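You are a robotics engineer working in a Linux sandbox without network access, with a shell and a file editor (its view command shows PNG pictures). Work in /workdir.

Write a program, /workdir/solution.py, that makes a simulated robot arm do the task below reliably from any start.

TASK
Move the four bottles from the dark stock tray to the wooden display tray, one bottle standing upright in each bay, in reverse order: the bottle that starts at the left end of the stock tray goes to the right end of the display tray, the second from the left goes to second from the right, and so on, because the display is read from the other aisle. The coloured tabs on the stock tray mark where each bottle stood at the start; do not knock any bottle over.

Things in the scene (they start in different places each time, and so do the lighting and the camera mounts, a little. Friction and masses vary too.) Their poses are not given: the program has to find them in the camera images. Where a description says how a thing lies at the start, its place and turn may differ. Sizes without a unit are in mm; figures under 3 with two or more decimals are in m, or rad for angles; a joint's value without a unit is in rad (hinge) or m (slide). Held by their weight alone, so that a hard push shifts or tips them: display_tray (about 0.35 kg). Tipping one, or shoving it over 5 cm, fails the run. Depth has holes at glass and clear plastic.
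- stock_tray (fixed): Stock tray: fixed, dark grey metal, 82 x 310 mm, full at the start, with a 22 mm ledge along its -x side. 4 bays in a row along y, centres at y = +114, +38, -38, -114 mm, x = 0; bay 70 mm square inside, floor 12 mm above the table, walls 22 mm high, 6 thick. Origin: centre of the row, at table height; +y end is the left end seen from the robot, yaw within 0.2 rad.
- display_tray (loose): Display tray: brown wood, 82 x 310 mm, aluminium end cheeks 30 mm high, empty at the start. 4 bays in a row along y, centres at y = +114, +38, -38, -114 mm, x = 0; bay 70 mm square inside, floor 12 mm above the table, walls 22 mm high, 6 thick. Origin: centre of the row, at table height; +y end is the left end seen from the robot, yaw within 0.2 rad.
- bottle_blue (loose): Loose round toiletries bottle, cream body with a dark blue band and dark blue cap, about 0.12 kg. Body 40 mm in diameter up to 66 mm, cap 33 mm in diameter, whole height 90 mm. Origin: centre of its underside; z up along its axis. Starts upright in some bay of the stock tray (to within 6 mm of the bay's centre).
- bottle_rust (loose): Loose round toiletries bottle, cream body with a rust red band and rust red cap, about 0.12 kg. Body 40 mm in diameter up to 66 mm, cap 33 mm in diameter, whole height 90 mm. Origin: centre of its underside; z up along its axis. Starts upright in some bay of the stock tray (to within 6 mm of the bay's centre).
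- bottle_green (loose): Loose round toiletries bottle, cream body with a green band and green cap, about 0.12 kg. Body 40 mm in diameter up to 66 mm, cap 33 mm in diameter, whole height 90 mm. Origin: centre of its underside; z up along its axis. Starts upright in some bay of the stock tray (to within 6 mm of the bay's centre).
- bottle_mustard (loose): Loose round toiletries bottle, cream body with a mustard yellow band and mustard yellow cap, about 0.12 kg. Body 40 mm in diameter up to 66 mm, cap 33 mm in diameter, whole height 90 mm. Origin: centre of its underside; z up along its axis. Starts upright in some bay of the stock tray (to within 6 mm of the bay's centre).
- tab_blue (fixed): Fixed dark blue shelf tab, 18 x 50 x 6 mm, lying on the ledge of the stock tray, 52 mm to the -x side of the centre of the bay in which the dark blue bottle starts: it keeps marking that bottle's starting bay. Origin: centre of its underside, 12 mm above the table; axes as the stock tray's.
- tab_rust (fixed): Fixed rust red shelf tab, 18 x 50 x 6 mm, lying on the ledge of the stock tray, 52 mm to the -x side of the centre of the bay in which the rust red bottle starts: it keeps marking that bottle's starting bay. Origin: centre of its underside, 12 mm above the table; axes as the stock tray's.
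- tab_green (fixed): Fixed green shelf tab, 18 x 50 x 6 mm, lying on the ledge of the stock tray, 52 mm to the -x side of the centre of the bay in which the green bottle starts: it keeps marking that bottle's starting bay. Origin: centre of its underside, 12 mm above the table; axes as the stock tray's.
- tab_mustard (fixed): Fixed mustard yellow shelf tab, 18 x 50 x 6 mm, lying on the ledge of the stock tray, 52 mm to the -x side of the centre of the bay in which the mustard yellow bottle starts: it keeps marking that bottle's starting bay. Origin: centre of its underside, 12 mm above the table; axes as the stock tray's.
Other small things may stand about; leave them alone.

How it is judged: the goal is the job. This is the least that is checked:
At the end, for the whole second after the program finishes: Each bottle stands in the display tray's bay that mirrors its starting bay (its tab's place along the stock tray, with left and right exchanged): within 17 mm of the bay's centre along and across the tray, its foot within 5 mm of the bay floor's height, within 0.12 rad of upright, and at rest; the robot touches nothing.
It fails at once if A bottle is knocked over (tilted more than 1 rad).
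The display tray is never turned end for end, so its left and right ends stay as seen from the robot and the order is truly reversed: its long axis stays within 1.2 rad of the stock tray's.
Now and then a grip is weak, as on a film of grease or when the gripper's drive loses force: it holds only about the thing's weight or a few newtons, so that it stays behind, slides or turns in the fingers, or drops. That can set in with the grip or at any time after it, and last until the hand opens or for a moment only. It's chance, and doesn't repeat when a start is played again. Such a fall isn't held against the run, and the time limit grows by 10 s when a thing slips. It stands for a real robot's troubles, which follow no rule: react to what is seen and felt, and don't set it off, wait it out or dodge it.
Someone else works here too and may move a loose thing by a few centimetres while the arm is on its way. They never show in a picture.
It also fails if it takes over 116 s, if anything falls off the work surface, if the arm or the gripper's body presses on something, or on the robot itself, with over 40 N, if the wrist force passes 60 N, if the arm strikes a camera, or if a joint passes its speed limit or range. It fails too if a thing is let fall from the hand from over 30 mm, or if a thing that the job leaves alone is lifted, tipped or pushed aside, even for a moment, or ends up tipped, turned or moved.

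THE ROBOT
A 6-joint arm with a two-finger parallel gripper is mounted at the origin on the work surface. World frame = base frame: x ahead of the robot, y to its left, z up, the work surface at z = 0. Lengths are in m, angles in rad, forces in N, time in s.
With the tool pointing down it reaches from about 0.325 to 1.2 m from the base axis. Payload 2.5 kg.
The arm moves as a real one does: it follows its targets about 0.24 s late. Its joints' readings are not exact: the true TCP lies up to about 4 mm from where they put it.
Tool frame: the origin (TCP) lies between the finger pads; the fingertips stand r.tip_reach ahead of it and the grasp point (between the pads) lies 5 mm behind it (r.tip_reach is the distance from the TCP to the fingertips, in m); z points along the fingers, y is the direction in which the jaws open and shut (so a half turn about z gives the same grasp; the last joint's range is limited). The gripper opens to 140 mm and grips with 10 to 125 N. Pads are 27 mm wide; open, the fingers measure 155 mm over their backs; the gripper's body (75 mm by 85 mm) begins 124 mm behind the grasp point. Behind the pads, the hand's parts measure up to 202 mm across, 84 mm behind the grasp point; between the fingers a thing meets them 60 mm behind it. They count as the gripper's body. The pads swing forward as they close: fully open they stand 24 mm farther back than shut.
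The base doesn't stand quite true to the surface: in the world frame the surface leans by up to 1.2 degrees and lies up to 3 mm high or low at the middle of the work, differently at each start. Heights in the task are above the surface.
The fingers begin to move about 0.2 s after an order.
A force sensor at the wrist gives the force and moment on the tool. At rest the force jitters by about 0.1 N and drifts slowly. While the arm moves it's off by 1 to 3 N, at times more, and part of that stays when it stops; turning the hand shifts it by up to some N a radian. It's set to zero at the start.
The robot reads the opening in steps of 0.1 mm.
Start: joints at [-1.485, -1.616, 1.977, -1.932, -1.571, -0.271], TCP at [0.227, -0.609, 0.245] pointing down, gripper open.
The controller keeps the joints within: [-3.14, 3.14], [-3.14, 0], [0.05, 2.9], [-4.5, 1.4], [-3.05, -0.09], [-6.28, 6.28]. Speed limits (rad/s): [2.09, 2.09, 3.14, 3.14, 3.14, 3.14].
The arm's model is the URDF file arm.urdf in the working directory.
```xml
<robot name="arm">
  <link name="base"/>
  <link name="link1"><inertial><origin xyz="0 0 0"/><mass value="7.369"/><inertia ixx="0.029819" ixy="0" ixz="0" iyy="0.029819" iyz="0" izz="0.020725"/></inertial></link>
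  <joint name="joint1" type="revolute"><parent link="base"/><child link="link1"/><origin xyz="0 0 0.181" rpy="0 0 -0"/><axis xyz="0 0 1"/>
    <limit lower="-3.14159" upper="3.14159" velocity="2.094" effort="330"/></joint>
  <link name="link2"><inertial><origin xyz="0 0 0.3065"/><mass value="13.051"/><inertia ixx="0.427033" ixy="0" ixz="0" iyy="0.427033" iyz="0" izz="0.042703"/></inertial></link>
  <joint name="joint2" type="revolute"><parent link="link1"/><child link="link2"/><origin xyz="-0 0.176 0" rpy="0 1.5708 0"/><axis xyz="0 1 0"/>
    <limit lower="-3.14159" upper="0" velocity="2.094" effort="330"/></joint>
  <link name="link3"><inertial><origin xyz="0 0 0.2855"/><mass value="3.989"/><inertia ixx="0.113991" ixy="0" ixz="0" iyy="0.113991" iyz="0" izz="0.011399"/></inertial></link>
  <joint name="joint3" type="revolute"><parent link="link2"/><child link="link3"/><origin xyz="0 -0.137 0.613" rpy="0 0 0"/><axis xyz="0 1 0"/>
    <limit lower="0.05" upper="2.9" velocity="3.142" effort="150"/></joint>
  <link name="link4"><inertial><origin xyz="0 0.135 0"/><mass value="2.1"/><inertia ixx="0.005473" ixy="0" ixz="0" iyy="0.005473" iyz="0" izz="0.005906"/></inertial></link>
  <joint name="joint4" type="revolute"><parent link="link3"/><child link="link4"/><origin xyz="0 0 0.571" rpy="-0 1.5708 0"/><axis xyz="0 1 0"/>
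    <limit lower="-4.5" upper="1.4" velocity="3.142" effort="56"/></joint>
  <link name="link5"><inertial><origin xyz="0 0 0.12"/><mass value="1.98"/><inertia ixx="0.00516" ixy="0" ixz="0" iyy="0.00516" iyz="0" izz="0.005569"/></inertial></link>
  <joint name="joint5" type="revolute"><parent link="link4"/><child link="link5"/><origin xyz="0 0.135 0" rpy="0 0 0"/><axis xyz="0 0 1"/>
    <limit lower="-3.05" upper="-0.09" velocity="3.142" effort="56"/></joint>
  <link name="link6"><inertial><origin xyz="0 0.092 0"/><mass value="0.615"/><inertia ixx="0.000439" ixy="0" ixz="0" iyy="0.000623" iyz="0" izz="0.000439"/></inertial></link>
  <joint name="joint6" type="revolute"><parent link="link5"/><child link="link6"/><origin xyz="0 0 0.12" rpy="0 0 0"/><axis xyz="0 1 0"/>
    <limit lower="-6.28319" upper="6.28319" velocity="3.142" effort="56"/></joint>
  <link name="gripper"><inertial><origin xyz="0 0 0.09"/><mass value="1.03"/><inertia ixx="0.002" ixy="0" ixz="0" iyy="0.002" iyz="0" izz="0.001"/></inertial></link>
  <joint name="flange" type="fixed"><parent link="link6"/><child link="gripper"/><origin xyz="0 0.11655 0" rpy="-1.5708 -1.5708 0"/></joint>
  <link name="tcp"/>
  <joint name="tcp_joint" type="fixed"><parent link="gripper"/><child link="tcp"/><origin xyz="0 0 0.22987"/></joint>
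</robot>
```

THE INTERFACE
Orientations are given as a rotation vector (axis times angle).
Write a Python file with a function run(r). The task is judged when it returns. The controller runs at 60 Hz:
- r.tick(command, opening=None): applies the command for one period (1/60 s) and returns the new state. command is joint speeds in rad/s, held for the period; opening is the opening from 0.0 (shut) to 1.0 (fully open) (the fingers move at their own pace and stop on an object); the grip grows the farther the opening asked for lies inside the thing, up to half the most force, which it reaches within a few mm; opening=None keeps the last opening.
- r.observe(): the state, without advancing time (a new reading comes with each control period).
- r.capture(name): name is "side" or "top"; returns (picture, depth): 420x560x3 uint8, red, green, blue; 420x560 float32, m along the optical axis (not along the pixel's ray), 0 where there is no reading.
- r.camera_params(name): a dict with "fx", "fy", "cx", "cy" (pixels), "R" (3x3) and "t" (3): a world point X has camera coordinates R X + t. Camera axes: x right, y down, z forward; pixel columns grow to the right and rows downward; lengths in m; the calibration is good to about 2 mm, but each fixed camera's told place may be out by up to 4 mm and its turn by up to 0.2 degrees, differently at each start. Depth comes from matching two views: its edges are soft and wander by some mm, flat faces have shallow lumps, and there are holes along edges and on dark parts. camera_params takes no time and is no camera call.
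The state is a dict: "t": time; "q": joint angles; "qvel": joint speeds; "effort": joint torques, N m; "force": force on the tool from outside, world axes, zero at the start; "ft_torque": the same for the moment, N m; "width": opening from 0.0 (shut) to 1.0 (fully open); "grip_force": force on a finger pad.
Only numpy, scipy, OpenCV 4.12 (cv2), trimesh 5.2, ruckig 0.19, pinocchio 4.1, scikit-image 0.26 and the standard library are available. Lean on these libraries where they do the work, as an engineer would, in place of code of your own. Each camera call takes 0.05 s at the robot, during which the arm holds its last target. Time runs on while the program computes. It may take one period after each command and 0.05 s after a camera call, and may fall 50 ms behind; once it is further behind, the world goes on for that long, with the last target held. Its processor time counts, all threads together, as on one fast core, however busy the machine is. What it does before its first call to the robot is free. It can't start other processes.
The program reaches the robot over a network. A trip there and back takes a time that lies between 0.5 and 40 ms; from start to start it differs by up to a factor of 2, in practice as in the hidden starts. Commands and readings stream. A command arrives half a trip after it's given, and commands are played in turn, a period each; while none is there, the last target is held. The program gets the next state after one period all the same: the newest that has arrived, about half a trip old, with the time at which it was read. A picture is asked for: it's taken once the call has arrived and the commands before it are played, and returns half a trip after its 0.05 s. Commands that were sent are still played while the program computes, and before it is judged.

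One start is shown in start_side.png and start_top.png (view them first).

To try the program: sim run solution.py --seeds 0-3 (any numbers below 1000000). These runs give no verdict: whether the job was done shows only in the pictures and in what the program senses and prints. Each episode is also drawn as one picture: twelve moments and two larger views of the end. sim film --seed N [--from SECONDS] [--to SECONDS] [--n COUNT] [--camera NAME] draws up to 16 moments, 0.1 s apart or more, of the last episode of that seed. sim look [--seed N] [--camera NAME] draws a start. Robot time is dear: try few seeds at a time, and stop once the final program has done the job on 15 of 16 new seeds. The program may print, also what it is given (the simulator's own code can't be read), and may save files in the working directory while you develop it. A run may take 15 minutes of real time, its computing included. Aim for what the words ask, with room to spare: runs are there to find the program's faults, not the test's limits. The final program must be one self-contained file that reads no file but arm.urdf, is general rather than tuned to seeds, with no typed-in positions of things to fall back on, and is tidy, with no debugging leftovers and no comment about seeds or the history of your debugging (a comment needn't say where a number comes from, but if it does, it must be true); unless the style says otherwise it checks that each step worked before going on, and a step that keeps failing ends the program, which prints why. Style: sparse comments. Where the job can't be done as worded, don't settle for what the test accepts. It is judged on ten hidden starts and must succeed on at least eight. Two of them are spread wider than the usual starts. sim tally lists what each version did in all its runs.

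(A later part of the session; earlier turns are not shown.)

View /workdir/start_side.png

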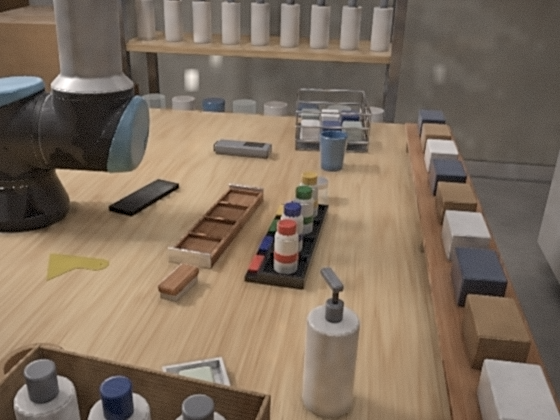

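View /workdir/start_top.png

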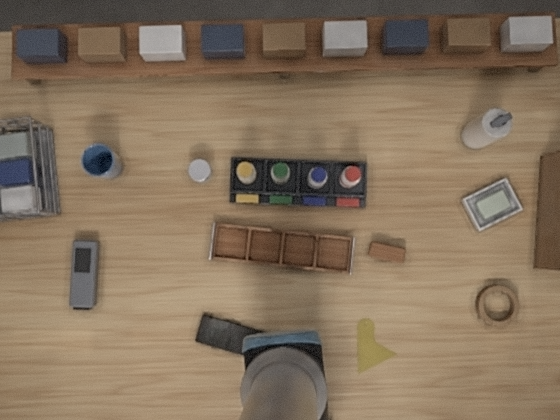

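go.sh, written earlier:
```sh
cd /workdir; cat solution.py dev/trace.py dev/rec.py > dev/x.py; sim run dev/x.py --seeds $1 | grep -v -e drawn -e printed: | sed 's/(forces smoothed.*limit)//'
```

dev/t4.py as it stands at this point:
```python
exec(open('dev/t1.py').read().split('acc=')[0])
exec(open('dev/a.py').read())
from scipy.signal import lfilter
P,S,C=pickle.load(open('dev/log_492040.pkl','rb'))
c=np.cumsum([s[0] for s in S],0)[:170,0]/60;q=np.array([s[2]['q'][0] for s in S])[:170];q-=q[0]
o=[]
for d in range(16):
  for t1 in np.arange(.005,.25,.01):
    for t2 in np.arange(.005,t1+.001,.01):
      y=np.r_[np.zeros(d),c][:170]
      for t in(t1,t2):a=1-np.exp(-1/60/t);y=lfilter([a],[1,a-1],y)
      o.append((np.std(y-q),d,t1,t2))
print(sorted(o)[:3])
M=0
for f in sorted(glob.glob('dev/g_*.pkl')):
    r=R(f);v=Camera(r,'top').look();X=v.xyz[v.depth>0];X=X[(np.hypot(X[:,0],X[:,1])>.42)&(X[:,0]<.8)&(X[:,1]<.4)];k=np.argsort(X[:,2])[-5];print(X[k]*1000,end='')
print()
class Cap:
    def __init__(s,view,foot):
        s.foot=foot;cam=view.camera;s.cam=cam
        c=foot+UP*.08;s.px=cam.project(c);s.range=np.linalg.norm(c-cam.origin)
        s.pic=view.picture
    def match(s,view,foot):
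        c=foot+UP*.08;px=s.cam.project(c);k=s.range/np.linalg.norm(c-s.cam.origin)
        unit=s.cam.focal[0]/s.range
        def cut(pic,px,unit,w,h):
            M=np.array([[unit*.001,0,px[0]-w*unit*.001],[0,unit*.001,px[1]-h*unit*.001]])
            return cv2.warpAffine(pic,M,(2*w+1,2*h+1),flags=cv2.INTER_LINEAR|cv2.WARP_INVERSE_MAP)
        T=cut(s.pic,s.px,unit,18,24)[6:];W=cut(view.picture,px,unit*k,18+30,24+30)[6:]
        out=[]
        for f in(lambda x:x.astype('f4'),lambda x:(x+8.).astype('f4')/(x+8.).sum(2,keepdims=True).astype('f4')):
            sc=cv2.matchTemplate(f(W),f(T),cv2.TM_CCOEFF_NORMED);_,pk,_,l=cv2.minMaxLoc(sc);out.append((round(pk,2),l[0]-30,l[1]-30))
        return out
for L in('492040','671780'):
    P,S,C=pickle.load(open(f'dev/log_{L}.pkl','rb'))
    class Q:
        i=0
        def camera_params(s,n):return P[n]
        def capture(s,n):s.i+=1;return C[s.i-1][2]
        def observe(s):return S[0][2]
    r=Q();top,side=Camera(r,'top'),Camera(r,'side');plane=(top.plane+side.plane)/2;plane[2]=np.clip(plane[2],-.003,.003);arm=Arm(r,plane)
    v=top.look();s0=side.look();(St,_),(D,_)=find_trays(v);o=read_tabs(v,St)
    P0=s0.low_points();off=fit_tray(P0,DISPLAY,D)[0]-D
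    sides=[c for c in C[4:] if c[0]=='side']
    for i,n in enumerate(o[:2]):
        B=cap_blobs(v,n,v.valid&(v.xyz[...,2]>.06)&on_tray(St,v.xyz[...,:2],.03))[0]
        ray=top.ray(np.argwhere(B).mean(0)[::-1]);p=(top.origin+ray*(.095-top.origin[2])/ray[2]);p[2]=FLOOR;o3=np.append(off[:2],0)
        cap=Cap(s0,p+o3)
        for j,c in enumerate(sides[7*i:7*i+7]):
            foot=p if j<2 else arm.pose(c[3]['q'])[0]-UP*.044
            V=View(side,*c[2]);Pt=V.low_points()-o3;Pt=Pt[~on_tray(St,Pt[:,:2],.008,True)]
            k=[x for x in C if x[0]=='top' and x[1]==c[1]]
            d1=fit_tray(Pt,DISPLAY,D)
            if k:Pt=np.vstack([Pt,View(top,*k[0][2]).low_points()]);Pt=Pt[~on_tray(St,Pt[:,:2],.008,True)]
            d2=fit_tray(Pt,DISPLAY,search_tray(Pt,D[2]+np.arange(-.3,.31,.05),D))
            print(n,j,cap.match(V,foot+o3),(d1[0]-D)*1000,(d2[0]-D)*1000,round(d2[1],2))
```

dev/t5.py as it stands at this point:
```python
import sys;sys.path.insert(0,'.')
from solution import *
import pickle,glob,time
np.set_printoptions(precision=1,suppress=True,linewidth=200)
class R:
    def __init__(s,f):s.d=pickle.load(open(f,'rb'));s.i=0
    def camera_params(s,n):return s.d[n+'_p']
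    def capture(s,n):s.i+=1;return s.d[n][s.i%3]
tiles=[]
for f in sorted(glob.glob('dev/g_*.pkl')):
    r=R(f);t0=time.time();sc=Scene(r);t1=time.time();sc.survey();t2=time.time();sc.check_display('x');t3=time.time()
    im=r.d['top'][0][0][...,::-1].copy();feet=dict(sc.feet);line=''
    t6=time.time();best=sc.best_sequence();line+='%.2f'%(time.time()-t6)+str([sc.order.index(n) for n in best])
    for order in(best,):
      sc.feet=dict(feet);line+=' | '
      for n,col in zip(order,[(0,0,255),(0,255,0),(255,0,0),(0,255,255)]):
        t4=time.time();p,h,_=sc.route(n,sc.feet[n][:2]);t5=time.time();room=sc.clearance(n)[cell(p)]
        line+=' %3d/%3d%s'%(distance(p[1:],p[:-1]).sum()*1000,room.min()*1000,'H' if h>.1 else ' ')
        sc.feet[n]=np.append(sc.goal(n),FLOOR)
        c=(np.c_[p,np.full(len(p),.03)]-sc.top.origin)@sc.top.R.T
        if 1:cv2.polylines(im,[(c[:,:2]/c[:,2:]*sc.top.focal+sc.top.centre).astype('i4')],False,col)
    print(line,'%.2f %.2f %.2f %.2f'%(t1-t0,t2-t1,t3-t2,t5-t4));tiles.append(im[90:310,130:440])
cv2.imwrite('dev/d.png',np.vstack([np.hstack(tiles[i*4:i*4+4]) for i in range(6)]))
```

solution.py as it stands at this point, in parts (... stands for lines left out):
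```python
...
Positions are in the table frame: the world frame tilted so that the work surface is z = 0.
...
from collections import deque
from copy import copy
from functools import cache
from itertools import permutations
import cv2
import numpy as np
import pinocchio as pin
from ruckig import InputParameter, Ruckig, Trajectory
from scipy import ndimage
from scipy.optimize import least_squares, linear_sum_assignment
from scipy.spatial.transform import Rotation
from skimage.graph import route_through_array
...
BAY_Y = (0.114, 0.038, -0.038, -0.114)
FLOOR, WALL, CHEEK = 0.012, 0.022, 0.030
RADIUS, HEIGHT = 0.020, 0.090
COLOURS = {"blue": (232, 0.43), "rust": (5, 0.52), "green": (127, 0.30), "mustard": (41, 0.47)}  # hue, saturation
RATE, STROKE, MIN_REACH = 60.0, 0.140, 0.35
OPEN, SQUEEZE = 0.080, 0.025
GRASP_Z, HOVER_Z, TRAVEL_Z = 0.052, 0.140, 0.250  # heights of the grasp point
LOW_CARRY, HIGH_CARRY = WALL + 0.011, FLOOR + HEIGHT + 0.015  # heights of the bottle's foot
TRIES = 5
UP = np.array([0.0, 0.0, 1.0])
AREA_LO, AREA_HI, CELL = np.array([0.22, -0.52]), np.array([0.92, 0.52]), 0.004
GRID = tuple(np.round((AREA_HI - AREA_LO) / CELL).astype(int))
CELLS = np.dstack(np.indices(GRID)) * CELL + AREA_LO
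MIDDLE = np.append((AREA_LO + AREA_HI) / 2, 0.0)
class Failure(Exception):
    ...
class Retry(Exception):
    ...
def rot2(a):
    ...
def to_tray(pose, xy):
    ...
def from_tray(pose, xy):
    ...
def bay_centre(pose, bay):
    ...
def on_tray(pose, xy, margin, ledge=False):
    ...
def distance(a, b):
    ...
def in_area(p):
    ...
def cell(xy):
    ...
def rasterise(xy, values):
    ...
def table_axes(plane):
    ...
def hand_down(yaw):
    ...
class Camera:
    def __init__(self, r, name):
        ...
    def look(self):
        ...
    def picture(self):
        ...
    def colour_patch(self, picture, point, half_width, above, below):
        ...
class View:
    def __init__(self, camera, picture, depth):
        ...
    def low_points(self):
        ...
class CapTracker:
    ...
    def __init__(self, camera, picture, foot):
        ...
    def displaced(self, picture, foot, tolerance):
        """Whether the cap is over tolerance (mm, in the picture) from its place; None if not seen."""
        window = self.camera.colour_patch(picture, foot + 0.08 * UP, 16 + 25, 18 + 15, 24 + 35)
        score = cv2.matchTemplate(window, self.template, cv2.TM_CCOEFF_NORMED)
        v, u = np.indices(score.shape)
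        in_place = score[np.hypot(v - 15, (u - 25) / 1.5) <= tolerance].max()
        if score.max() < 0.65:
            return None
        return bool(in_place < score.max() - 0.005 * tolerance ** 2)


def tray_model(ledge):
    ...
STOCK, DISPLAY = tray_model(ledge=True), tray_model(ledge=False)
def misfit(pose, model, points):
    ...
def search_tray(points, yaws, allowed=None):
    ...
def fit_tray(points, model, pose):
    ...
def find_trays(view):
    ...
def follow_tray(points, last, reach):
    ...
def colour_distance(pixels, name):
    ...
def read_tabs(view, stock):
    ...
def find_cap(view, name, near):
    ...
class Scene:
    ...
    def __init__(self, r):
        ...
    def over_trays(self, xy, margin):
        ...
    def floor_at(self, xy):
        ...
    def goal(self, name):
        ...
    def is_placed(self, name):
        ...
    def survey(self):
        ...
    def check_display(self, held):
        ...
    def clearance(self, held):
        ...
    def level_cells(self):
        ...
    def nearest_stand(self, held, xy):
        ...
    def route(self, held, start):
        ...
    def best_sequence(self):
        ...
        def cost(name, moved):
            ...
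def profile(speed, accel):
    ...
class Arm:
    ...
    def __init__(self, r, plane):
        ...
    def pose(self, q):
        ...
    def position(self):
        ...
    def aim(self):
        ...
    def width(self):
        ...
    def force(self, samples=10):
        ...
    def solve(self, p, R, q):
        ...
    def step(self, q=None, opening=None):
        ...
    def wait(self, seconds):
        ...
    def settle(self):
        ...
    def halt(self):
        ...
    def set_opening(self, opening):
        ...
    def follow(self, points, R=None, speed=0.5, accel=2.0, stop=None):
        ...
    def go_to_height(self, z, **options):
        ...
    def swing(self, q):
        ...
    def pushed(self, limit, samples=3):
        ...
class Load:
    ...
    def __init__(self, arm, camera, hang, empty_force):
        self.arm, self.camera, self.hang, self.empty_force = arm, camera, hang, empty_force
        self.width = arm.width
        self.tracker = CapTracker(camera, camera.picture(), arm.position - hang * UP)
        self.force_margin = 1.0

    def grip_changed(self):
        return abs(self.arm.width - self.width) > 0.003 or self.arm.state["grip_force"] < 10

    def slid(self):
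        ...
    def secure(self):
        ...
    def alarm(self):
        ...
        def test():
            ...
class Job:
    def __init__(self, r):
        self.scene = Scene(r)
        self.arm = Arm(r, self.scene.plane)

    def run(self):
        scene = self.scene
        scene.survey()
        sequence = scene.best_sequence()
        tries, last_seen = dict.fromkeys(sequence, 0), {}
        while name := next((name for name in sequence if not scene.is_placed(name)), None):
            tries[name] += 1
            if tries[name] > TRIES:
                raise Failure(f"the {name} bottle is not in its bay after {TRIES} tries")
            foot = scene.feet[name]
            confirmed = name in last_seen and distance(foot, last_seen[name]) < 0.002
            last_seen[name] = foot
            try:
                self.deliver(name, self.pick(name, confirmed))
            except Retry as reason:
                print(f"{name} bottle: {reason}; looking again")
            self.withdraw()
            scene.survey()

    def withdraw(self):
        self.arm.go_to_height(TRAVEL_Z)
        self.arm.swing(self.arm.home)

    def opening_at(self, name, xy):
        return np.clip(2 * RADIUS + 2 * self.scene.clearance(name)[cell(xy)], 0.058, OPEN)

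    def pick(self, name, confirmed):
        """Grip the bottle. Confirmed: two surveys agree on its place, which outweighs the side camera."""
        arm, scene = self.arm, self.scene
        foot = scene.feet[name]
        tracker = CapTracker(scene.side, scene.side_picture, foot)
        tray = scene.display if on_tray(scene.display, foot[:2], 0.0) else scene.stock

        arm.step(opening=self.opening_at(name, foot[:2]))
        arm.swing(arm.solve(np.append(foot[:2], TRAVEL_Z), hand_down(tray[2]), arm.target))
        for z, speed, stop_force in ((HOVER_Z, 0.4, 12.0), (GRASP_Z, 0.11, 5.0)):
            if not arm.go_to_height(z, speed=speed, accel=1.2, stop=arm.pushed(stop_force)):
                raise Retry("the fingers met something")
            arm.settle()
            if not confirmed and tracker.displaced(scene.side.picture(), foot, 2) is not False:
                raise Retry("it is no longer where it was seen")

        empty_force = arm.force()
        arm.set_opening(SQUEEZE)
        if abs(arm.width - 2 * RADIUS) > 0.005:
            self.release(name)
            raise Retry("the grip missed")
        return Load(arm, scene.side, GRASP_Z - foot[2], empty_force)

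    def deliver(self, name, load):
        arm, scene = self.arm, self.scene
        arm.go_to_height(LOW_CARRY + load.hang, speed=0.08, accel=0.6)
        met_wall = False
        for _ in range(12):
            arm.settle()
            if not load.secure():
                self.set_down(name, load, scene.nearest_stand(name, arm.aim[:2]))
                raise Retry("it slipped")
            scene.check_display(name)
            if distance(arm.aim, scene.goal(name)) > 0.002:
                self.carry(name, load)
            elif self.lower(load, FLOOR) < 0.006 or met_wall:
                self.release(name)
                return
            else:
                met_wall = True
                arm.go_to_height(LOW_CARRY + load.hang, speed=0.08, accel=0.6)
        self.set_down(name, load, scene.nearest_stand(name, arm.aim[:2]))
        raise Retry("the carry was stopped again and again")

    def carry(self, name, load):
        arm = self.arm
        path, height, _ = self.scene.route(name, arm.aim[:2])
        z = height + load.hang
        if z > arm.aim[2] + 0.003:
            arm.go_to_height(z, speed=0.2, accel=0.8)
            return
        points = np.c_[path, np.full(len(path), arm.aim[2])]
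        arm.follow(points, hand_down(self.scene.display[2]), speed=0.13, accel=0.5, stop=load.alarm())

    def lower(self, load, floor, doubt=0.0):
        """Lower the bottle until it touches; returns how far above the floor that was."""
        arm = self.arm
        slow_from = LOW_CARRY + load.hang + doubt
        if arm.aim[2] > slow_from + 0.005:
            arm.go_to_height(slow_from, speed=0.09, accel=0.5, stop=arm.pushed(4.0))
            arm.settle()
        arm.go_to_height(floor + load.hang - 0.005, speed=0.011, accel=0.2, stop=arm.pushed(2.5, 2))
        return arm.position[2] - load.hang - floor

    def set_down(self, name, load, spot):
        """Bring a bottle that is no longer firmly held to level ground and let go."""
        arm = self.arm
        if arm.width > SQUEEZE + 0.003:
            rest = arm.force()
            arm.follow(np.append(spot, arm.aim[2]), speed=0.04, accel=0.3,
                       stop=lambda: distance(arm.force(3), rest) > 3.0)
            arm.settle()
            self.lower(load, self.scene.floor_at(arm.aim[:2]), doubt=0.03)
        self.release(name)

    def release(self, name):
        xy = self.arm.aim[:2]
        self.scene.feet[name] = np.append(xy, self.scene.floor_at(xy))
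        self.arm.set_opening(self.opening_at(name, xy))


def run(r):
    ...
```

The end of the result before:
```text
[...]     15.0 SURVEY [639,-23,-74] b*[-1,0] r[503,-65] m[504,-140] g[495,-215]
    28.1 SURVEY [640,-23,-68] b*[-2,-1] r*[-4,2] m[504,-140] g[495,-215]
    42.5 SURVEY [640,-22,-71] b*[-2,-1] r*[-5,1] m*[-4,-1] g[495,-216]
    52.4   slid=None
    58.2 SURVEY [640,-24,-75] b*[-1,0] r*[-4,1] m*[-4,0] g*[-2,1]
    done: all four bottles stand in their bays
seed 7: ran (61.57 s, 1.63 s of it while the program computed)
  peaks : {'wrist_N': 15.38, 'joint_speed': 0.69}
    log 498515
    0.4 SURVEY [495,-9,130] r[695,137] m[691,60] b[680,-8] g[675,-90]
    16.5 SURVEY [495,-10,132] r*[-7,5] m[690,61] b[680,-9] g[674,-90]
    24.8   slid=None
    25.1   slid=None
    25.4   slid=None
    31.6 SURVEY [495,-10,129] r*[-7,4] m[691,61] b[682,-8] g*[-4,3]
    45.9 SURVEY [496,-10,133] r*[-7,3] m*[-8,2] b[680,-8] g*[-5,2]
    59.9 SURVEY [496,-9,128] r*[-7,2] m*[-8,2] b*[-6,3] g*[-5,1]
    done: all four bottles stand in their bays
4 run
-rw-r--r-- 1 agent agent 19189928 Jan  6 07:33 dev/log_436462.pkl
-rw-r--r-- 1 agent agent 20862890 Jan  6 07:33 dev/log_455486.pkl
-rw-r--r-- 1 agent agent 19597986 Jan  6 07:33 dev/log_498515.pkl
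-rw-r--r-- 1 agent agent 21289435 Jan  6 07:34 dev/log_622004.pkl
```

```bash
cd /workdir; cat > dev/rp.py <<'E'
import sys;sys.path.insert(0,'.')
from solution import *
import solution,pickle,glob
np.set_printoptions(precision=1,suppress=True,linewidth=200)
def load(L):
    P,S,C=pickle.load(open(f'dev/log_{L}.pkl','rb'))
    C=[(n,i,(cv2.imdecode(x[0],1),None if x[1] is None else x[1].astype('f4')/1e4),st) for n,i,x,st in C]
    class Q:
        def camera_params(s,n):return P[n]
        def capture(s,n):return C[0][2]
        def observe(s):return S[0][2]
    top=Camera(Q(),'top');arm=Arm(Q(),top.plane*[1,1,0])
    side=Camera.__new__(Camera);p=P['side'];side.focal=np.array([p['fx'],p['fy']]);side.centre=np.array([p['cx'],p['cy']])
    ax=table_axes(top.plane);side.origin=(-p['R'].T@p['t']-MIDDLE)@ax+MIDDLE;side.R=p['R']@ax
    return S,C,top,side,arm
def show(L,t0,t1,k=3):
    S,C,top,side,arm=load(L)
    for c,o,s in S[::k]:
        if t0<s['t']<t1:print('%.2f'%s['t'],arm.pose(s['q'])[0]*1000,s['force'],'%.1f %.1f'%(s['width']*140,s['grip_force']))
def crops(L,t0,t1,n=14):
    S,C,top,side,arm=load(L);o=[]
    for nm,i,x,st in C:
        if nm=='side' and t0<st['t']<t1:
            c=side.R@(arm.pose(st['q'])[0]+UP*.02-side.origin);u,v=(c[:2]/c[2]*side.focal+side.centre).astype(int)
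            im=cv2.resize(x[0][v-40:v+45,u-27:u+27,::-1],None,fx=2,fy=2);cv2.putText(im,'%.1f'%st['t'],(2,12),0,.45,(0,255,255));o.append(im)
    o=o[:n];return np.hstack(o+[o[0]*0]*(n-len(o)))
E
cat > dev/t6.py <<'E'
exec(open('dev/rp.py').read())
show(622004,20,21.9,4);print();show(622004,58.6,60.3,4)
cv2.imwrite('dev/d.png',np.vstack([crops(622004,31,38),crops(498515,21,27),crops(436462,48,55),crops(455486,37.5,43)]))
E
python dev/t6.py
```

View /workdir/dev/d.png

```text
20.04 [534.3  71.2  55.7] [ 0.4  0.1 -0.1] 79.9 0.0
20.11 [534.3  71.2  55.2] [ 0.   0.3 -0.2] 79.9 0.0
20.23 [534.3  71.2  54.8] [0.4 0.2 0. ] 79.9 0.0
20.29 [534.3  71.2  54.7] [ 0.   0.3 -0. ] 79.9 0.0
20.36 [534.3  71.2  54.6] [0.  0.  0.3] 79.9 0.0
20.43 [534.3  71.2  54.6] [ 0.4  0.1 -0. ] 77.7 0.0
20.49 [534.3  71.2  54.6] [-0.   0.3  0. ] 61.8 0.0
20.56 [534.3  71.2  54.6] [-0.8  0.3  0.4] 45.2 0.0
20.62 [534.7  71.1  54.8] [0.5 0.2 2. ] 38.0 61.4
20.69 [534.7  71.1  54.8] [0.6 0.2 3.8] 38.0 61.4
20.76 [534.7  71.1  54.8] [0.3 0.4 3.9] 38.0 61.4
20.88 [534.5  71.1  54.7] [-0.   0.2 -0.9] 39.2 19.1
20.94 [534.4  71.2  54.6] [ 0.2  0.1 -0.2] 39.6 7.6
21.01 [534.2  71.2  54.8] [-0.1  0.3 -1.1] 39.6 7.1
21.07 [534.1  71.2  56. ] [ 0.1  0.4 -1.1] 39.6 6.9
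21.14 [534.1  71.2  58.3] [-0.1  0.3 -0.7] 39.6 6.5
21.21 [534.2  71.2  61.7] [-0.   0.  -0.9] 39.6 6.1
21.27 [534.3  71.2  65.4] [-0.4  0.7 -0.3] 39.6 5.6
21.34 [534.4  71.2  68.7] [-0.1  0.5 -0.5] 39.6 5.2
21.41 [534.4  71.2  71.2] [-0.   0.3 -0.4] 39.6 6.4
21.48 [534.4  71.2  72.8] [ 0.5  0.2 -0.3] 39.5 7.0
21.54 [534.3  71.2  73.8] [-0.   0.2 -0.8] 39.5 7.0
21.61 [534.3  71.2  74.5] [-0.2  0.2 -0.5] 39.5 6.9
21.68 [534.3  71.2  74.9] [ 0.   0.3 -0.6] 39.5 7.0
21.74 [534.3  71.1  75.1] [ 0.   0.5 -0.5] 39.5 7.0
21.81 [534.3  71.1  75.3] [ 0.1  0.3 -0.4] 39.5 7.0
21.88 [534.3  71.   75.3] [-0.1  0.4 -0.6] 39.5 7.0

58.61 [511.1 -78.6  55. ] [ 0.4  0.1 -0.2] 79.9 0.0
58.73 [511.1 -78.6  54.6] [0.2 0.3 0.1] 79.9 0.0
58.79 [511.1 -78.6  54.5] [0.3 0.3 0.3] 79.9 0.0
58.86 [511.1 -78.6  54.4] [-0.1  0.5  0.5] 79.9 0.0
58.92 [511.2 -78.6  54.4] [0.3 0.2 0.2] 77.7 0.0
58.99 [511.1 -78.6  54.4] [0.2 0.6 0.1] 61.8 0.0
59.06 [511.2 -78.7  54.4] [0.1 0.7 0.5] 45.2 0.0
59.12 [511.5 -78.8  54.7] [0.2 0.4 2.4] 38.0 61.5
59.19 [511.5 -78.8  54.7] [0.  0.5 5.1] 38.0 61.5
59.26 [511.5 -78.8  54.7] [0.6 0.4 2.2] 38.0 61.3
59.38 [511.2 -78.7  54.4] [ 0.3  0.4 -0.1] 39.6 8.1
59.44 [511.2 -78.7  54.4] [ 0.4  0.3 -0.1] 39.8 3.6
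59.51 [511.1 -78.6  54.7] [ 0.4  0.3 -0.5] 39.9 3.3
59.58 [511.1 -78.6  55.9] [ 0.4  0.2 -0.8] 39.9 3.2
59.64 [511.1 -78.6  58.2] [ 0.8  1.  -0.5] 39.9 3.1
59.71 [511.1 -78.6  61.5] [ 0.2  0.5 -0.6] 39.9 2.9
59.77 [511.1 -78.6  65.2] [ 0.2  0.4 -0.4] 39.9 2.6
59.84 [511.2 -78.7  68.5] [-0.2 -0.1  0. ] 39.9 2.5
59.91 [511.2 -78.7  71. ] [ 0.2 -0.2 -0.1] 39.8 3.0
59.98 [511.2 -78.7  72.6] [-0.   0.  -0.4] 39.8 3.3
60.04 [511.2 -78.7  73.7] [ 0.1  0.4 -0. ] 39.8 3.3
60.11 [511.2 -78.7  74.3] [ 0.2  0.  -0.5] 39.8 3.3
60.17 [511.2 -78.7  74.7] [-0.   0.2 -0.4] 39.8 3.3
60.24 [511.2 -78.7  75. ] [ 0.2  0.3 -0.3] 39.8 3.3
```

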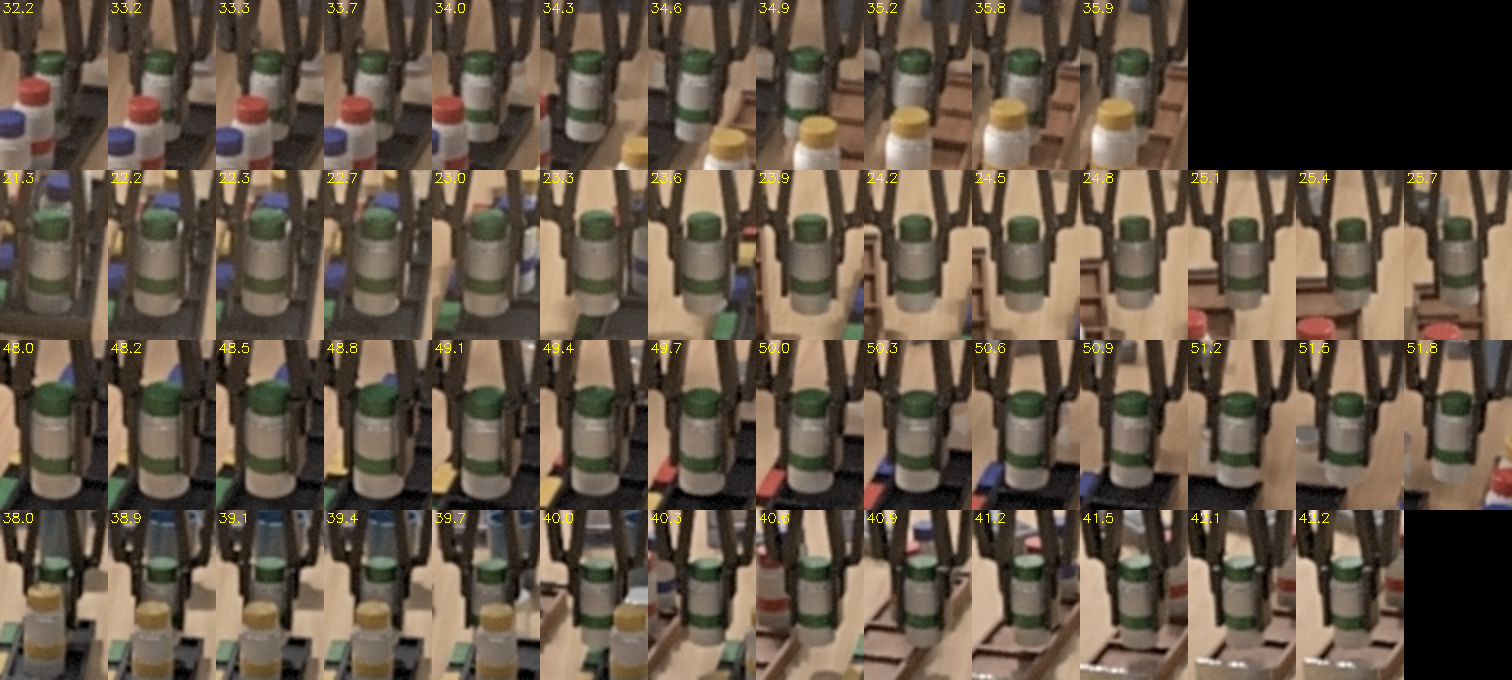

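```bash
cd /workdir; python - <<'E'
s=open('solution.py').read()
def rep(a,b):
    global s
    assert s.count(a)==1,a
    s=s.replace(a,b)
rep('''        v, u = np.indices(score.shape)
        in_place = score[np.hypot(v - 15, (u - 25) / 1.5) <= tolerance].max()
        if score.max() < 0.65:
            return None
        return bool(in_place < score.max() - 0.005 * tolerance ** 2)
''','''        if score.max() < 0.65:
            return None
        v, u = np.indices(score.shape)
        shift = np.hypot(v - 15, (u - 25) / 2)
        return bool(shift.flat[np.argmax(score - 0.002 * shift)] > tolerance)
''')
rep("tracker.displaced(scene.side.picture(), foot, 2)","tracker.displaced(scene.side.picture(), foot, 2.3)")
rep('''        self.tracker = CapTracker(camera, camera.picture(), arm.position - hang * UP)
        self.force_margin = 1.0
''','''        self.force_margin = 1.0
        self.memorise()

    def memorise(self):
        self.tracker = CapTracker(self.camera, self.camera.picture(), self.arm.position - self.hang * UP)
''')
rep('''["grip_force"] < 10''','''["grip_force"] < 30''')
rep('''        arm.go_to_height(LOW_CARRY + load.hang, speed=0.08, accel=0.6)
        met_wall = False
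        for _ in range(12):
            arm.settle()
            if not load.secure():
                self.set_down(name, load, scene.nearest_stand(name, arm.aim[:2]))
                raise Retry("it slipped")
            scene.check_display(name)
            if distance(arm.aim, scene.goal(name)) > 0.002:
                self.carry(name, load)
            elif self.lower(load, FLOOR) < 0.006 or met_wall:
                self.release(name)
                return
            else:
                met_wall = True
                arm.go_to_height(LOW_CARRY + load.hang, speed=0.08, accel=0.6)
        self.set_down(name, load, scene.nearest_stand(name, arm.aim[:2]))
        raise Retry("the carry was stopped again and again")

    def carry(self, name, load):
        arm = self.arm
        path, height, _ = self.scene.route(name, arm.aim[:2])
        z = height + load.hang
        if z > arm.aim[2] + 0.003:
            arm.go_to_height(z, speed=0.2, accel=0.8)
            return
        points = np.c_[path, np.full(len(path), arm.aim[2])]
        arm.follow(points, hand_down(self.scene.display[2]), speed=0.13, accel=0.5, stop=load.alarm())
''','''        height, met_wall = LOW_CARRY, False
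        for _ in range(14):
            if arm.aim[2] < height + load.hang - 0.002:
                arm.go_to_height(height + load.hang, speed=0.1, accel=0.6, stop=load.grip_changed)
            arm.settle()
            if not load.secure():
                self.set_down(name, load)
                raise Retry("it slipped")
            load.memorise()
            scene.check_display(name)
            path, height, _ = scene.route(name, self.held_at())
            if arm.aim[2] < height + load.hang - 0.002:
                continue
            if distance(path[0], path[-1]) > 0.002:
                arm.follow(np.c_[path - self.bias, np.full(len(path), arm.aim[2])], hand_down(scene.display[2]),
                           speed=0.13, accel=0.5, stop=load.alarm())
            elif self.lower(load, FLOOR) < 0.006 or met_wall:
                self.release(name)
                return
            else:
                met_wall = True
        self.set_down(name, load)
        raise Retry("the carry was stopped again and again")
''')
rep('''    def set_down(self, name, load, spot):''','''    def set_down(self, name, load):''')
rep('''            rest = arm.force()
            arm.follow(np.append(spot, arm''','''            spot, rest = self.scene.nearest_stand(name, self.held_at()), arm.force()
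            arm.follow(np.append(spot - self.bias, arm''')
rep("self.scene.floor_at(arm.aim[:2]), doubt","self.scene.floor_at(self.held_at()), doubt")
rep("        xy = self.arm.aim[:2]\n","        xy = self.held_at()\n")
rep('''        self.arm = Arm(r, self.scene.plane)
''','''        self.arm = Arm(r, self.scene.plane)
        self.bias = np.zeros(2)  # where the cameras see the hand, less where the joints put it
''')
rep('''            try:
                self.deliver(name, self.pick(name, confirmed))
            except Retry as reason:
                print(f"{name} bottle: {reason}; looking again")
            self.withdraw()
            scene.survey()

    def withdraw(self):
        self.arm.go_to_height(TRAVEL_Z)
        self.arm.swing(self.arm.home)
''','''            try:
                self.deliver(name, self.pick(name, confirmed))
            except Retry as reason:
                print(f"{name} bottle: {reason}; looking again")
                self.withdraw_and_survey()
                continue
            released_at = self.held_at()
            self.withdraw_and_survey()
            if distance(scene.feet[name], released_at) < 0.016:
                across = rot2(scene.display[2])[:, 0]
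                self.bias += 0.7 * across * (across @ (scene.feet[name][:2] - released_at))

    def withdraw_and_survey(self):
        self.arm.go_to_height(TRAVEL_Z)
        self.arm.swing(self.arm.home)
        self.scene.survey()

    def held_at(self):
        return self.arm.aim[:2] + self.bias
''')
rep("np.append(foot[:2], TRAVEL_Z)","np.append(foot[:2] - self.bias, TRAVEL_Z)")
open('solution.py','w').write(s)
E
sh dev/go.sh 8-15
```

```text
seed 8: ran (81.29 s, 1.83 s of it while the program computed)
  peaks : {'wrist_N': 11.43, 'joint_speed': 0.7}
    log 471203
    0.4 SURVEY [706,-16,-48] b[549,210] r[558,133] g[562,59] m[577,-18]
    14.9 SURVEY [705,-16,-50] b[548,210] r[555,132] g[562,58] m*[-2,-3]
    28.6 SURVEY [706,-15,-50] b[548,210] r[557,134] g*[-2,-1] m*[-3,-4]
    34.0   secure=False wt 0.69 w39.5 g13 [560,134,52]
    35.0   lower -3.2
    rust bottle: it slipped; looking again
    37.7 SURVEY [707,-16,-45] b[548,210] r[559,134] g*[-2,-1] m*[-2,-2]
    45.1   halt [565,78,73] F[-0.3  0.  -1. ] w38.0 g61
    53.8 SURVEY [705,-15,-50] b[548,211] r*[1,0] g*[-1,-1] m*[0,-2]
    59.3   secure=False wt 0.72 w39.6 g8 [551,210,52]
    60.3   lower -3.3
    blue bottle: it slipped; looking again
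    63.1 SURVEY [706,-16,-45] b[552,211] r*[0,0] g*[-2,-1] m*[-1,-3]
    79.6 SURVEY [706,-15,-44] b*[-1,-1] r*[0,0] g*[-2,-2] m*[-1,-3]
    done: all four bottles stand in their bays
seed 9: ran (62.45 s, 1.57 s of it while the program computed)
  peaks : {'wrist_N': 16.38, 'joint_speed': 0.7}
    log 716930
    0.4 SURVEY [464,-41,162] b[646,200] g[649,119] m[658,44] r[666,-28]
    17.3 SURVEY [464,-40,165] b*[-1,-1] g[651,119] m[659,44] r[666,-27]
    26.8   slid=True
    26.8   secure=False wt 1.54 w37.6 g62 [446,73,73]
    28.9   halt [446,73,58] F[0.2 0.  5.3] w37.6 g63
    28.9   lower 6.2
    rust bottle: it slipped; looking again
    31.5 SURVEY [464,-39,158] b*[0,-2] g[649,118] m[657,44] r*[0,-3]
    45.8 SURVEY [464,-39,161] b*[0,-2] g[650,119] m*[2,1] r*[1,-2]
    60.8 SURVEY [464,-40,163] b*[-1,-1] g*[-1,3] m*[3,2] r*[1,-2]
    done: all four bottles stand in their bays
seed 10: ran (70.73 s, 1.78 s of it while the program computed)
  peaks : {'wrist_N': 11.91, 'joint_speed': 0.69}
    log 246948
    0.4 SURVEY [711,-87,120] m[521,100] r[508,22] b[499,-50] g[487,-129]
    5.9   secure=False wt 0.16 w39.5 g12 [487,-129,52]
    7.0   lower -3.2
    green bottle: it slipped; looking again
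    9.4 SURVEY [709,-86,116] m[520,100] r[508,23] b[498,-51] g[487,-126]
    24.2 SURVEY [710,-86,119] m[522,101] r[508,22] b[498,-51] g*[-3,-1]
    38.3 SURVEY [710,-85,119] m[521,100] r[508,22] b*[-1,-1] g*[-3,-2]
    52.9 SURVEY [710,-86,119] m[521,101] r*[-1,1] b*[0,0] g*[-3,-2]
    68.9 SURVEY [710,-86,122] m*[-2,-1] r*[0,0] b*[0,-2] g*[-3,-1]
    done: all four bottles stand in their bays
seed 11: ran (71.93 s, 1.77 s of it while the program computed)
  peaks : {'wrist_N': 10.14, 'joint_speed': 0.7}
    log 682893
    0.4 SURVEY [700,126,-147] m[571,138] b[551,68] g[540,-10] r[524,-82]
    15.0 SURVEY [700,126,-141] m*[-5,0] b[553,70] g[540,-10] r[525,-82]
    28.8 SURVEY [700,126,-146] m*[-5,1] b*[-1,-1] g[540,-9] r[525,-83]
    46.3 SURVEY [700,126,-149] m*[-4,0] b*[0,-1] g[540,-10] r*[-2,-4]
    51.6   secure=False wt 0.53 w39.6 g8 [545,-11,52]
    52.7   lower -3.3
    green bottle: it slipped; looking again
    55.2 SURVEY [701,127,-148] m*[-5,-1] b*[-1,-1] g[543,-8] r*[-2,-5]
    63.7   slid=None
    70.2 SURVEY [700,126,-151] m*[-4,0] b*[-1,0] g*[1,-1] r*[-3,-4]
    done: all four bottles stand in their bays
seed 12: ran (67.08 s, 1.82 s of it while the program computed)
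  peaks : {'wrist_N': 19.04, 'joint_speed': 0.7}
    log 438723
    0.4 SURVEY [404,138,-153] b[587,-42] r[575,-112] g[566,-194] m[556,-264]
    19.2 SURVEY [404,138,-155] b[588,-41] r[574,-113] g[567,-195] m*[-2,-5]
    35.9 SURVEY [405,139,-156] b[587,-42] r[575,-112] g*[-2,-1] m*[-2,-5]
    50.2 SURVEY [404,139,-147] b*[-3,3] r[574,-112] g*[-1,-1] m*[-1,-6]
    65.3 SURVEY [404,139,-150] b*[-3,2] r*[2,-1] g*[-2,1] m*[-3,-5]
    done: all four bottles stand in their bays
seed 13: ran (63.51 s, 1.66 s of it while the program computed)
  peaks : {'wrist_N': 16.24, 'joint_speed': 0.7}
    log 581894
    0.4 SURVEY [481,77,-203] b[668,217] r[660,139] g[657,61] m[646,-8]
    10.8   halt [494,-2,73] F[ 0.3  0.3 -1.8] w37.9 g62
    18.0 SURVEY [481,78,-205] b*[-2,1] r[660,140] g[657,60] m[646,-7]
    33.1 SURVEY [481,77,-207] b*[-1,2] r[660,138] g[657,61] m*[3,0]
    47.7 SURVEY [482,77,-206] b*[-2,1] r*[-3,0] g[657,60] m*[1,-1]
    61.8 SURVEY [481,77,-206] b*[-2,1] r*[-4,1] g*[0,0] m*[2,-1]
    done: all four bottles stand in their bays
seed 14: ran (61.59 s, 1.68 s of it while the program computed)
  peaks : {'wrist_N': 17.0, 'joint_speed': 0.7}
    log 162753
    0.4 SURVEY [422,79,96] b[555,220] g[561,150] r[573,75] m[585,-5]
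    16.1 SURVEY [423,78,93] b[555,221] g[561,149] r[573,75] m*[-5,-1]
    30.1 SURVEY [422,78,94] b[556,220] g[561,150] r*[2,1] m*[-5,-1]
    39.0   slid=None
    44.3 SURVEY [422,79,95] b[556,219] g*[-2,-1] r*[1,-1] m*[-5,-2]
    59.9 SURVEY [423,79,93] b*[-1,2] g*[-2,-1] r*[0,0] m*[-5,-2]
    done: all four bottles stand in their bays
seed 15: ran (62.89 s, 1.81 s of it while the program computed)
  peaks : {'wrist_N': 12.77, 'joint_speed': 0.69}
    log 492222
    0.4 SURVEY [668,-183,-59] g[561,61] b[550,-13] m[535,-86] r[523,-162]
    14.6 SURVEY [668,-184,-55] g[561,62] b[550,-14] m[534,-86] r*[-6,-1]
    22.3   slid=True
    22.6   halt [658,-145,73] F[ 0.2 -0.1 -0.6] w38.0 g61
    29.1 SURVEY [668,-186,-67] g[562,62] b[550,-13] m*[0,2] r*[-7,0]
    37.5   slid=True
    37.8   halt [596,-200,73] F[ 0.2 -0.1 -0.7] w38.0 g61
    45.0 SURVEY [667,-184,-58] g[562,61] b*[-2,-1] m*[0,1] r*[-6,0]
    54.4   slid=None
    56.3   slid=None
    61.2 SURVEY [668,-186,-66] g*[0,3] b*[-2,0] m*[-1,2] r*[-7,1]
    done: all four bottles stand in their bays
8 run
```

```bash
cd /workdir; cat > dev/t6.py <<'E'
exec(open('dev/rp.py').read())
cv2.imwrite('dev/d.png',np.vstack([crops(492222,19.5,25),crops(492222,34,41),crops(492222,52,58),crops(716930,23,29)]))
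show(716930,23.5,27,6)
# sensitivity of the standing check: pretend the picture was taken with the bottle elsewhere
exec(open('dev/t5.py').read().split('tiles=')[0])
res={}
for f in sorted(glob.glob('dev/g_*.pkl')):
    r=R(f);sc=Scene(r);sc.survey();pic=sc.side.picture()
    for n,foot in sc.feet.items():
        T=CapTracker(sc.side,sc.side_picture,foot)
        for d in[(0,0),(0,4),(0,7),(0,-7),(0,10),(0,-20),(3,0),(6,0),(-15,0)]:
            res.setdefault(d,[]).append(T.displaced(pic,foot+np.append(d,0)/1000,2.3) is not False)
print({k:np.mean(v).round(2).item() for k,v in res.items()})
E
python dev/t6.py
```

View /workdir/dev/d.png

```bash
cd /workdir; cat > dev/inj.py <<'E'

# fault injection: a drive that loses force mid-carry, until the hand opens
_rng=np.random.default_rng()
_I={'left':2,'at':None,'weak':False,'n':0}
_step=Arm.step
def _s(self,q=None,opening=None):
    if opening is not None:
        _I['weak']=False;_I['at']=None
        if opening==SQUEEZE and _I['left']:
            _I['left']-=1;_I['at']=self.state['t']+_rng.uniform(2.2,3.8)
    elif _I['at'] and self.state['t']>_I['at']:
        _I['at']=None;opening=0.0402;print(_t(),'INJECT',_mm(self.position))
    _step(self,q,opening)
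Arm.step=_s
E
cat > dev/go2.sh <<'E'
cd /workdir; cat solution.py dev/trace.py dev/$2.py dev/rec.py > dev/x_$2.py; sim run dev/x_$2.py --seeds $1 | grep -v  -e printed: | sed 's/(forces smoothed.*limit)//'
E
sh dev/go2.sh 16-19 inj
```

```text
23.53 [666.1 -26.9  70.5] [ 0.6 -0.2 -1.4] 38.0 61.4
23.68 [662.7 -28.3  70.5] [ 0.1  0.1 -1.6] 38.0 61.4
23.78 [658.9 -29.6  70.6] [ 0.7 -0.  -2. ] 38.0 61.4
23.88 [651.8 -30.7  70.6] [ 0.5  0.1 -1.4] 38.0 61.4
24.03 [638.3 -31.6  70.6] [-0.1  0.2 -1.9] 38.0 61.4
24.13 [629.4 -31.9  70.7] [-0.5 -0.3 -1.6] 38.0 61.4
24.28 [613.5 -31.9  70.7] [-0.3  0.2 -1.4] 38.0 61.4
24.38 [604.4 -31.6  70.8] [ 0.6 -0.9 -1.8] 38.0 61.4
24.48 [594.7 -29.6  70.8] [ 0.2 -0.9 -1.8] 38.0 61.4
24.64 [580.3 -23.1  70.8] [-0.3 -0.8 -1.4] 38.0 61.4
24.74 [573.  -18.   70.8] [ 0.4 -0.4 -1.7] 38.0 61.4
24.89 [561.1  -7.7  70.8] [-0.1  0.4 -1.8] 38.0 61.4
24.99 [554.4  -1.4  70.8] [ 0.3 -0.5 -1.4] 38.0 61.4
25.09 [547.2   5.6  70.9] [-0.1 -0.3 -1. ] 38.0 61.4
25.24 [536.   16.4  70.9] [-0.1 -0.5 -1.8] 38.0 61.4
25.34 [528.8  22.5  70.9] [ 0.2 -0.4 -1.6] 38.0 61.4
25.49 [515.   30.3  71. ] [-0.7  0.4 -1.2] 38.0 61.4
25.59 [506.5  33.4  71. ] [ 0.2 -0.5 -1.4] 38.0 61.4
25.69 [497.   36.4  71.1] [ 0.6 -1.1 -1.2] 38.0 61.4
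25.85 [482.6  43.   71. ] [-0.6 -0.4 -2.1] 38.0 61.4
25.95 [475.1  47.9  71.1] [ 0.4 -0.4 -1.5] 38.0 61.4
26.10 [462.9  57.3  71.1] [-0.3 -0.  -1.6] 38.0 61.4
26.20 [456.6  62.4  71.1] [-0.2  0.3 -1.5] 38.0 61.4
26.30 [451.9  66.7  71. ] [-0.2 -0.2 -1.5] 38.0 61.4
26.40 [448.8  69.6  71. ] [-0.2  0.  -1.4] 38.4 45.2
26.50 [447.2  71.2  71. ] [ 0.  -0.  -1.1] 39.5 11.7
26.60 [446.3  71.9  71. ] [ 0.1 -0.3 -1.8] 37.6 62.2
26.75 [445.8  72.4  71. ] [-0.4 -0.1 -1.7] 37.6 62.2
26.85 [445.7  72.5  71. ] [-0.  -0.  -1.5] 37.6 62.2
26.95 [445.7  72.6  71. ] [ 0.1 -0.2 -1.5] 37.6 62.2
{(0, 0): 0.0, (0, 4): 0.0, (0, 7): 0.86, (0, -7): 0.86, (0, 10): 1.0, (0, -20): 1.0, (3, 0): 0.0, (6, 0): 1.0, (-15, 0): 1.0}
```

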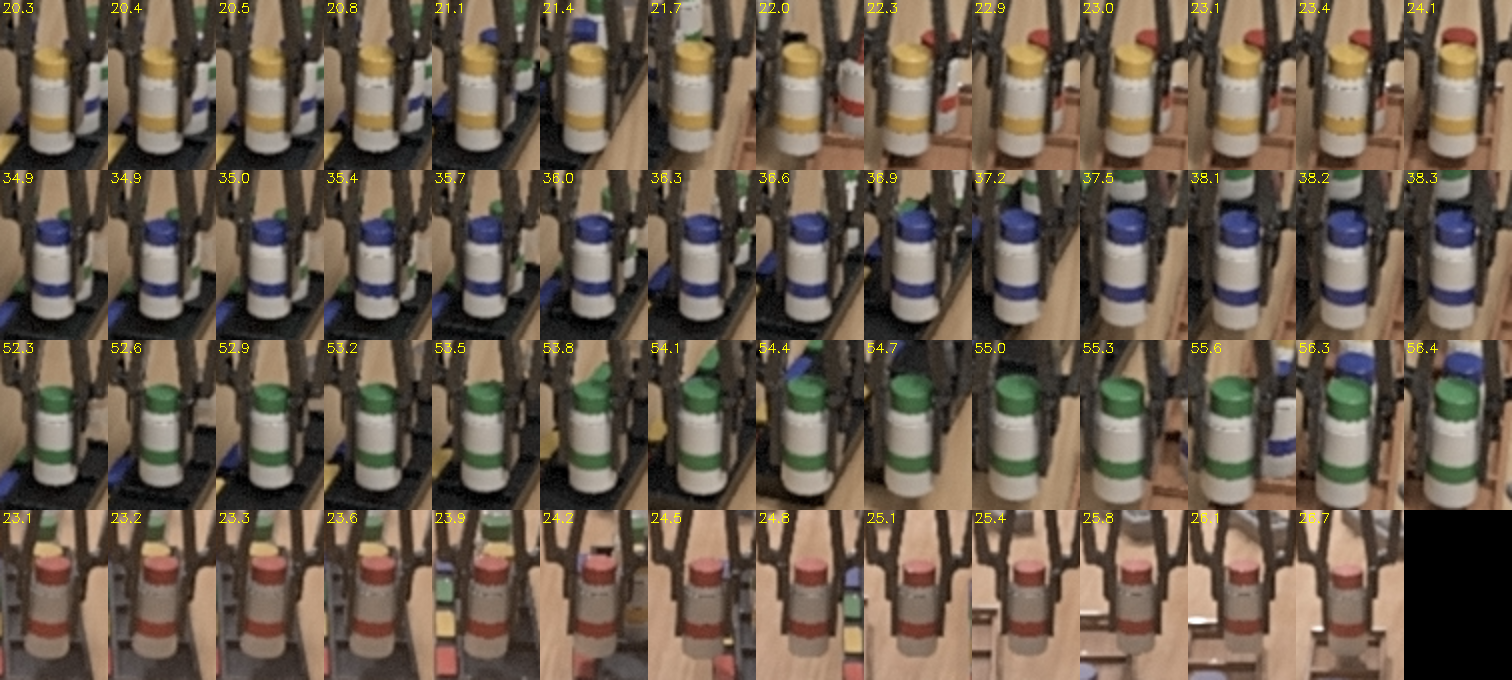

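```text
seed 16: ran (118.79 s, 2.24 s of it while the program computed)
  peaks : {'wrist_N': 15.15, 'joint_speed': 0.69}
    log 843420
    0.4 SURVEY [418,35,136] g[668,31] m[665,-42] r[652,-116] b[653,-195]
    8.3 INJECT [547,-138,73]
    8.9   halt [545,-112,73] F[ 0.2 -0.  -0. ] w40.2 g0
    9.2   secure=False wt -0.02 w40.2 g0 [545,-112,73]
    13.1   lower -3.2
    blue bottle: it slipped; looking again
    15.5 SURVEY [418,35,141] g[667,31] m[666,-42] r[653,-116] b[540,-102]
    20.2   grip blue w37.4
    23.0 INJECT [539,0,85]
    23.5   halt [531,20,85] F[ 0.2 -0.2  0.3] w40.2 g0
    23.8   secure=False wt -0.21 w40.2 g0 [531,20,85]
    27.6   lower -3.3
    blue bottle: it slipped; looking again
    30.2 SURVEY [418,35,142] g[668,32] m[665,-42] r[652,-115] b[528,26]
    35.0   grip blue w37.4
    35.6   secure=False wt 0.81 w39.5 g9 [528,26,52]
    blue bottle: it slipped; looking again
    39.1 SURVEY [418,36,141] g[668,31] m[665,-42] r[653,-116] b[525,26]
    43.9   grip blue w37.4
    46.9   halt [464,91,85] F[-0.3  0.1 -1.1] w37.4 g61
    51.8   halt [402,148,65] F[0.5 0.1 5.2] w37.4 g62
    54.5 SURVEY [418,35,141] g[668,31] m[666,-42] r[652,-116] b*[-4,2]
    69.7 SURVEY [418,36,139] g[668,31] m[666,-42] r*[0,0] b*[-4,2]
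    75.0   secure=False wt 0.95 w39.5 g12 [670,32,52]
    75.9   lower -3.1
    green bottle: it slipped; looking again
    78.6 SURVEY [418,35,143] g[665,32] m[664,-42] r*[0,0] b*[-3,2]
    84.0   secure=False wt 0.72 w39.6 g9 [668,32,52]
    85.0   lower -3.2
    green bottle: it slipped; looking again
    87.6 SURVEY [418,36,144] g[667,33] m[664,-41] r*[0,0] b*[-3,2]
    102.3 SURVEY [418,35,141] g*[-3,3] m[665,-42] r*[0,0] b*[-3,3]
    116.9 SURVEY [418,35,138] g*[-2,3] m*[2,2] r*[-2,2] b*[-4,3]
    done: all four bottles stand in their bays
seed 17: ran (82.21 s, 1.93 s of it while the program computed)
  peaks : {'wrist_N': 33.94, 'joint_speed': 0.69}
    log 513913
    0.4 SURVEY [621,22,46] b[486,95] r[483,26] g[480,-53] m[476,-132]
    5.8   secure=False wt 0.82 w39.6 g8 [476,-132,52]
    mustard bottle: it slipped; looking again
    9.0 SURVEY [622,23,44] b[486,94] r[483,25] g[480,-54] m[470,-131]
    15.6 INJECT [504,-132,73]
    16.1   halt [525,-127,73] F[0.3 0.1 0.3] w40.2 g0
    16.3   secure=False wt -0.19 w40.2 g0 [525,-127,73]
    20.6   lower 4.1
    mustard bottle: it slipped; looking again
    23.0 SURVEY [622,23,50] b[486,95] r[483,24] g[480,-53] m[539,-125]
    35.2   halt [616,137,65] F[-0.7  0.1  6.9] w37.5 g63
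    38.0 SURVEY [621,23,47] b[486,95] r[483,25] g[480,-54] m*[-4,-2]
    52.0 SURVEY [621,23,51] b[486,95] r[481,26] g*[-1,0] m*[-4,-1]
    65.6 SURVEY [621,23,45] b[486,94] r*[-3,1] g*[-1,1] m*[-4,-1]
    80.4 SURVEY [621,22,45] b*[0,0] r*[-1,1] g*[-3,0] m*[-5,-1]
    done: all four bottles stand in their bays
seed 18: ran (95.57 s, 1.92 s of it while the program computed)
  peaks : {'wrist_N': 18.34, 'joint_speed': 0.7}
    log 328652
    0.3 SURVEY [448,164,27] r[636,245] b[621,167] m[609,95] g[597,19]
    6.3   secure=False wt -0.53 w39.6 g8 [597,19,54]
    7.2 INJECT [599,20,53]
    7.5   lower -3.2
    green bottle: it slipped; looking again
    10.1 SURVEY [448,165,34] r[635,246] b[623,168] m[608,95] g[597,21]
    17.3 INJECT [529,48,73]
    17.8   halt [514,63,73] F[-0.1  0.2 -0.7] w40.2 g0
    18.1   secure=False wt 0.18 w40.2 g0 [514,63,73]
    green bottle: it slipped; looking again
    25.4 SURVEY [446,165,23] r[636,245] b[622,167] m[609,95] g[517,71]
    30.3   grip green w37.4
    30.8   secure=False wt 0.89 w39.4 g11 [517,71,52]
    31.7   lower -3.2
    green bottle: it slipped; looking again
    34.4 SURVEY [446,165,24] r[636,245] b[623,167] m[608,95] g[514,71]
    39.2   grip green w37.4
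    46.5   halt [443,279,64] F[0.1 0.  6.1] w37.4 g62
    49.4 SURVEY [446,165,27] r[637,245] b[622,167] m[608,94] g*[0,1]
    64.9 SURVEY [446,165,28] r*[-1,1] b[623,167] m[608,95] g*[0,0]
    79.2 SURVEY [446,165,14] r*[1,1] b*[-1,2] m[607,95] g*[-1,-2]
    93.8 SURVEY [446,166,24] r*[-1,1] b*[-2,2] m*[2,2] g*[-1,1]
    done: all four bottles stand in their bays
seed 19: ran (102.04 s, 2.02 s of it while the program computed)
  peaks : {'wrist_N': 16.65, 'joint_speed': 0.7}
    log 503253
    0.3 SURVEY [441,70,18] m[658,150] r[639,71] b[630,3] g[615,-71]
    7.4 INJECT [585,-71,73]
    7.9   halt [565,-64,73] F[-0.3 -0.1 -0.4] w40.2 g0
    8.1   secure=False wt 0.10 w40.2 g0 [565,-64,73]
    green bottle: it slipped; looking again
    15.7 SURVEY [440,70,11] m[658,150] r[641,71] b[630,3] g[529,-65]
    23.2 INJECT [520,27,85]
    23.7   halt [520,50,85] F[ 0.1  0.  -0.4] w40.2 g0
    23.9   secure=False wt 0.08 w40.2 g0 [520,50,85]
    27.9   lower -3.2
    green bottle: it slipped; looking again
    30.5 SURVEY [440,71,16] m[657,149] r[640,72] b[630,3] g[522,58]
    39.1   secure=True wt 0.60 w37.5 g61 [438,185,85]
    41.8   halt [438,185,64] F[0.3 0.2 4.9] w37.5 g62
    44.5 SURVEY [440,69,15] m[657,149] r[639,71] b[629,3] g*[0,0]
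    50.5   slid=True
    50.5   secure=False wt 1.41 w38.2 g61 [657,149,73]
    mustard bottle: it slipped; looking again
    56.0 SURVEY [440,70,12] m[658,150] r[641,71] b[630,3] g*[0,1]
    71.4 SURVEY [440,71,11] m*[0,1] r[641,71] b[630,3] g*[-1,0]
    85.7 SURVEY [440,71,14] m*[0,0] r*[1,0] b[630,3] g*[0,-1]
    100.2 SURVEY [440,70,13] m*[0,0] r*[-1,0] b*[-1,1] g*[-1,-1]
    done: all four bottles stand in their bays
seed 16 drawn, picture: /workdir/pics/film_46_16.png
seed 17 drawn, picture: /workdir/pics/film_46_17.png
seed 18 drawn, picture: /workdir/pics/film_46_18.png
seed 19 drawn, picture: /workdir/pics/film_46_19.png
4 run
```

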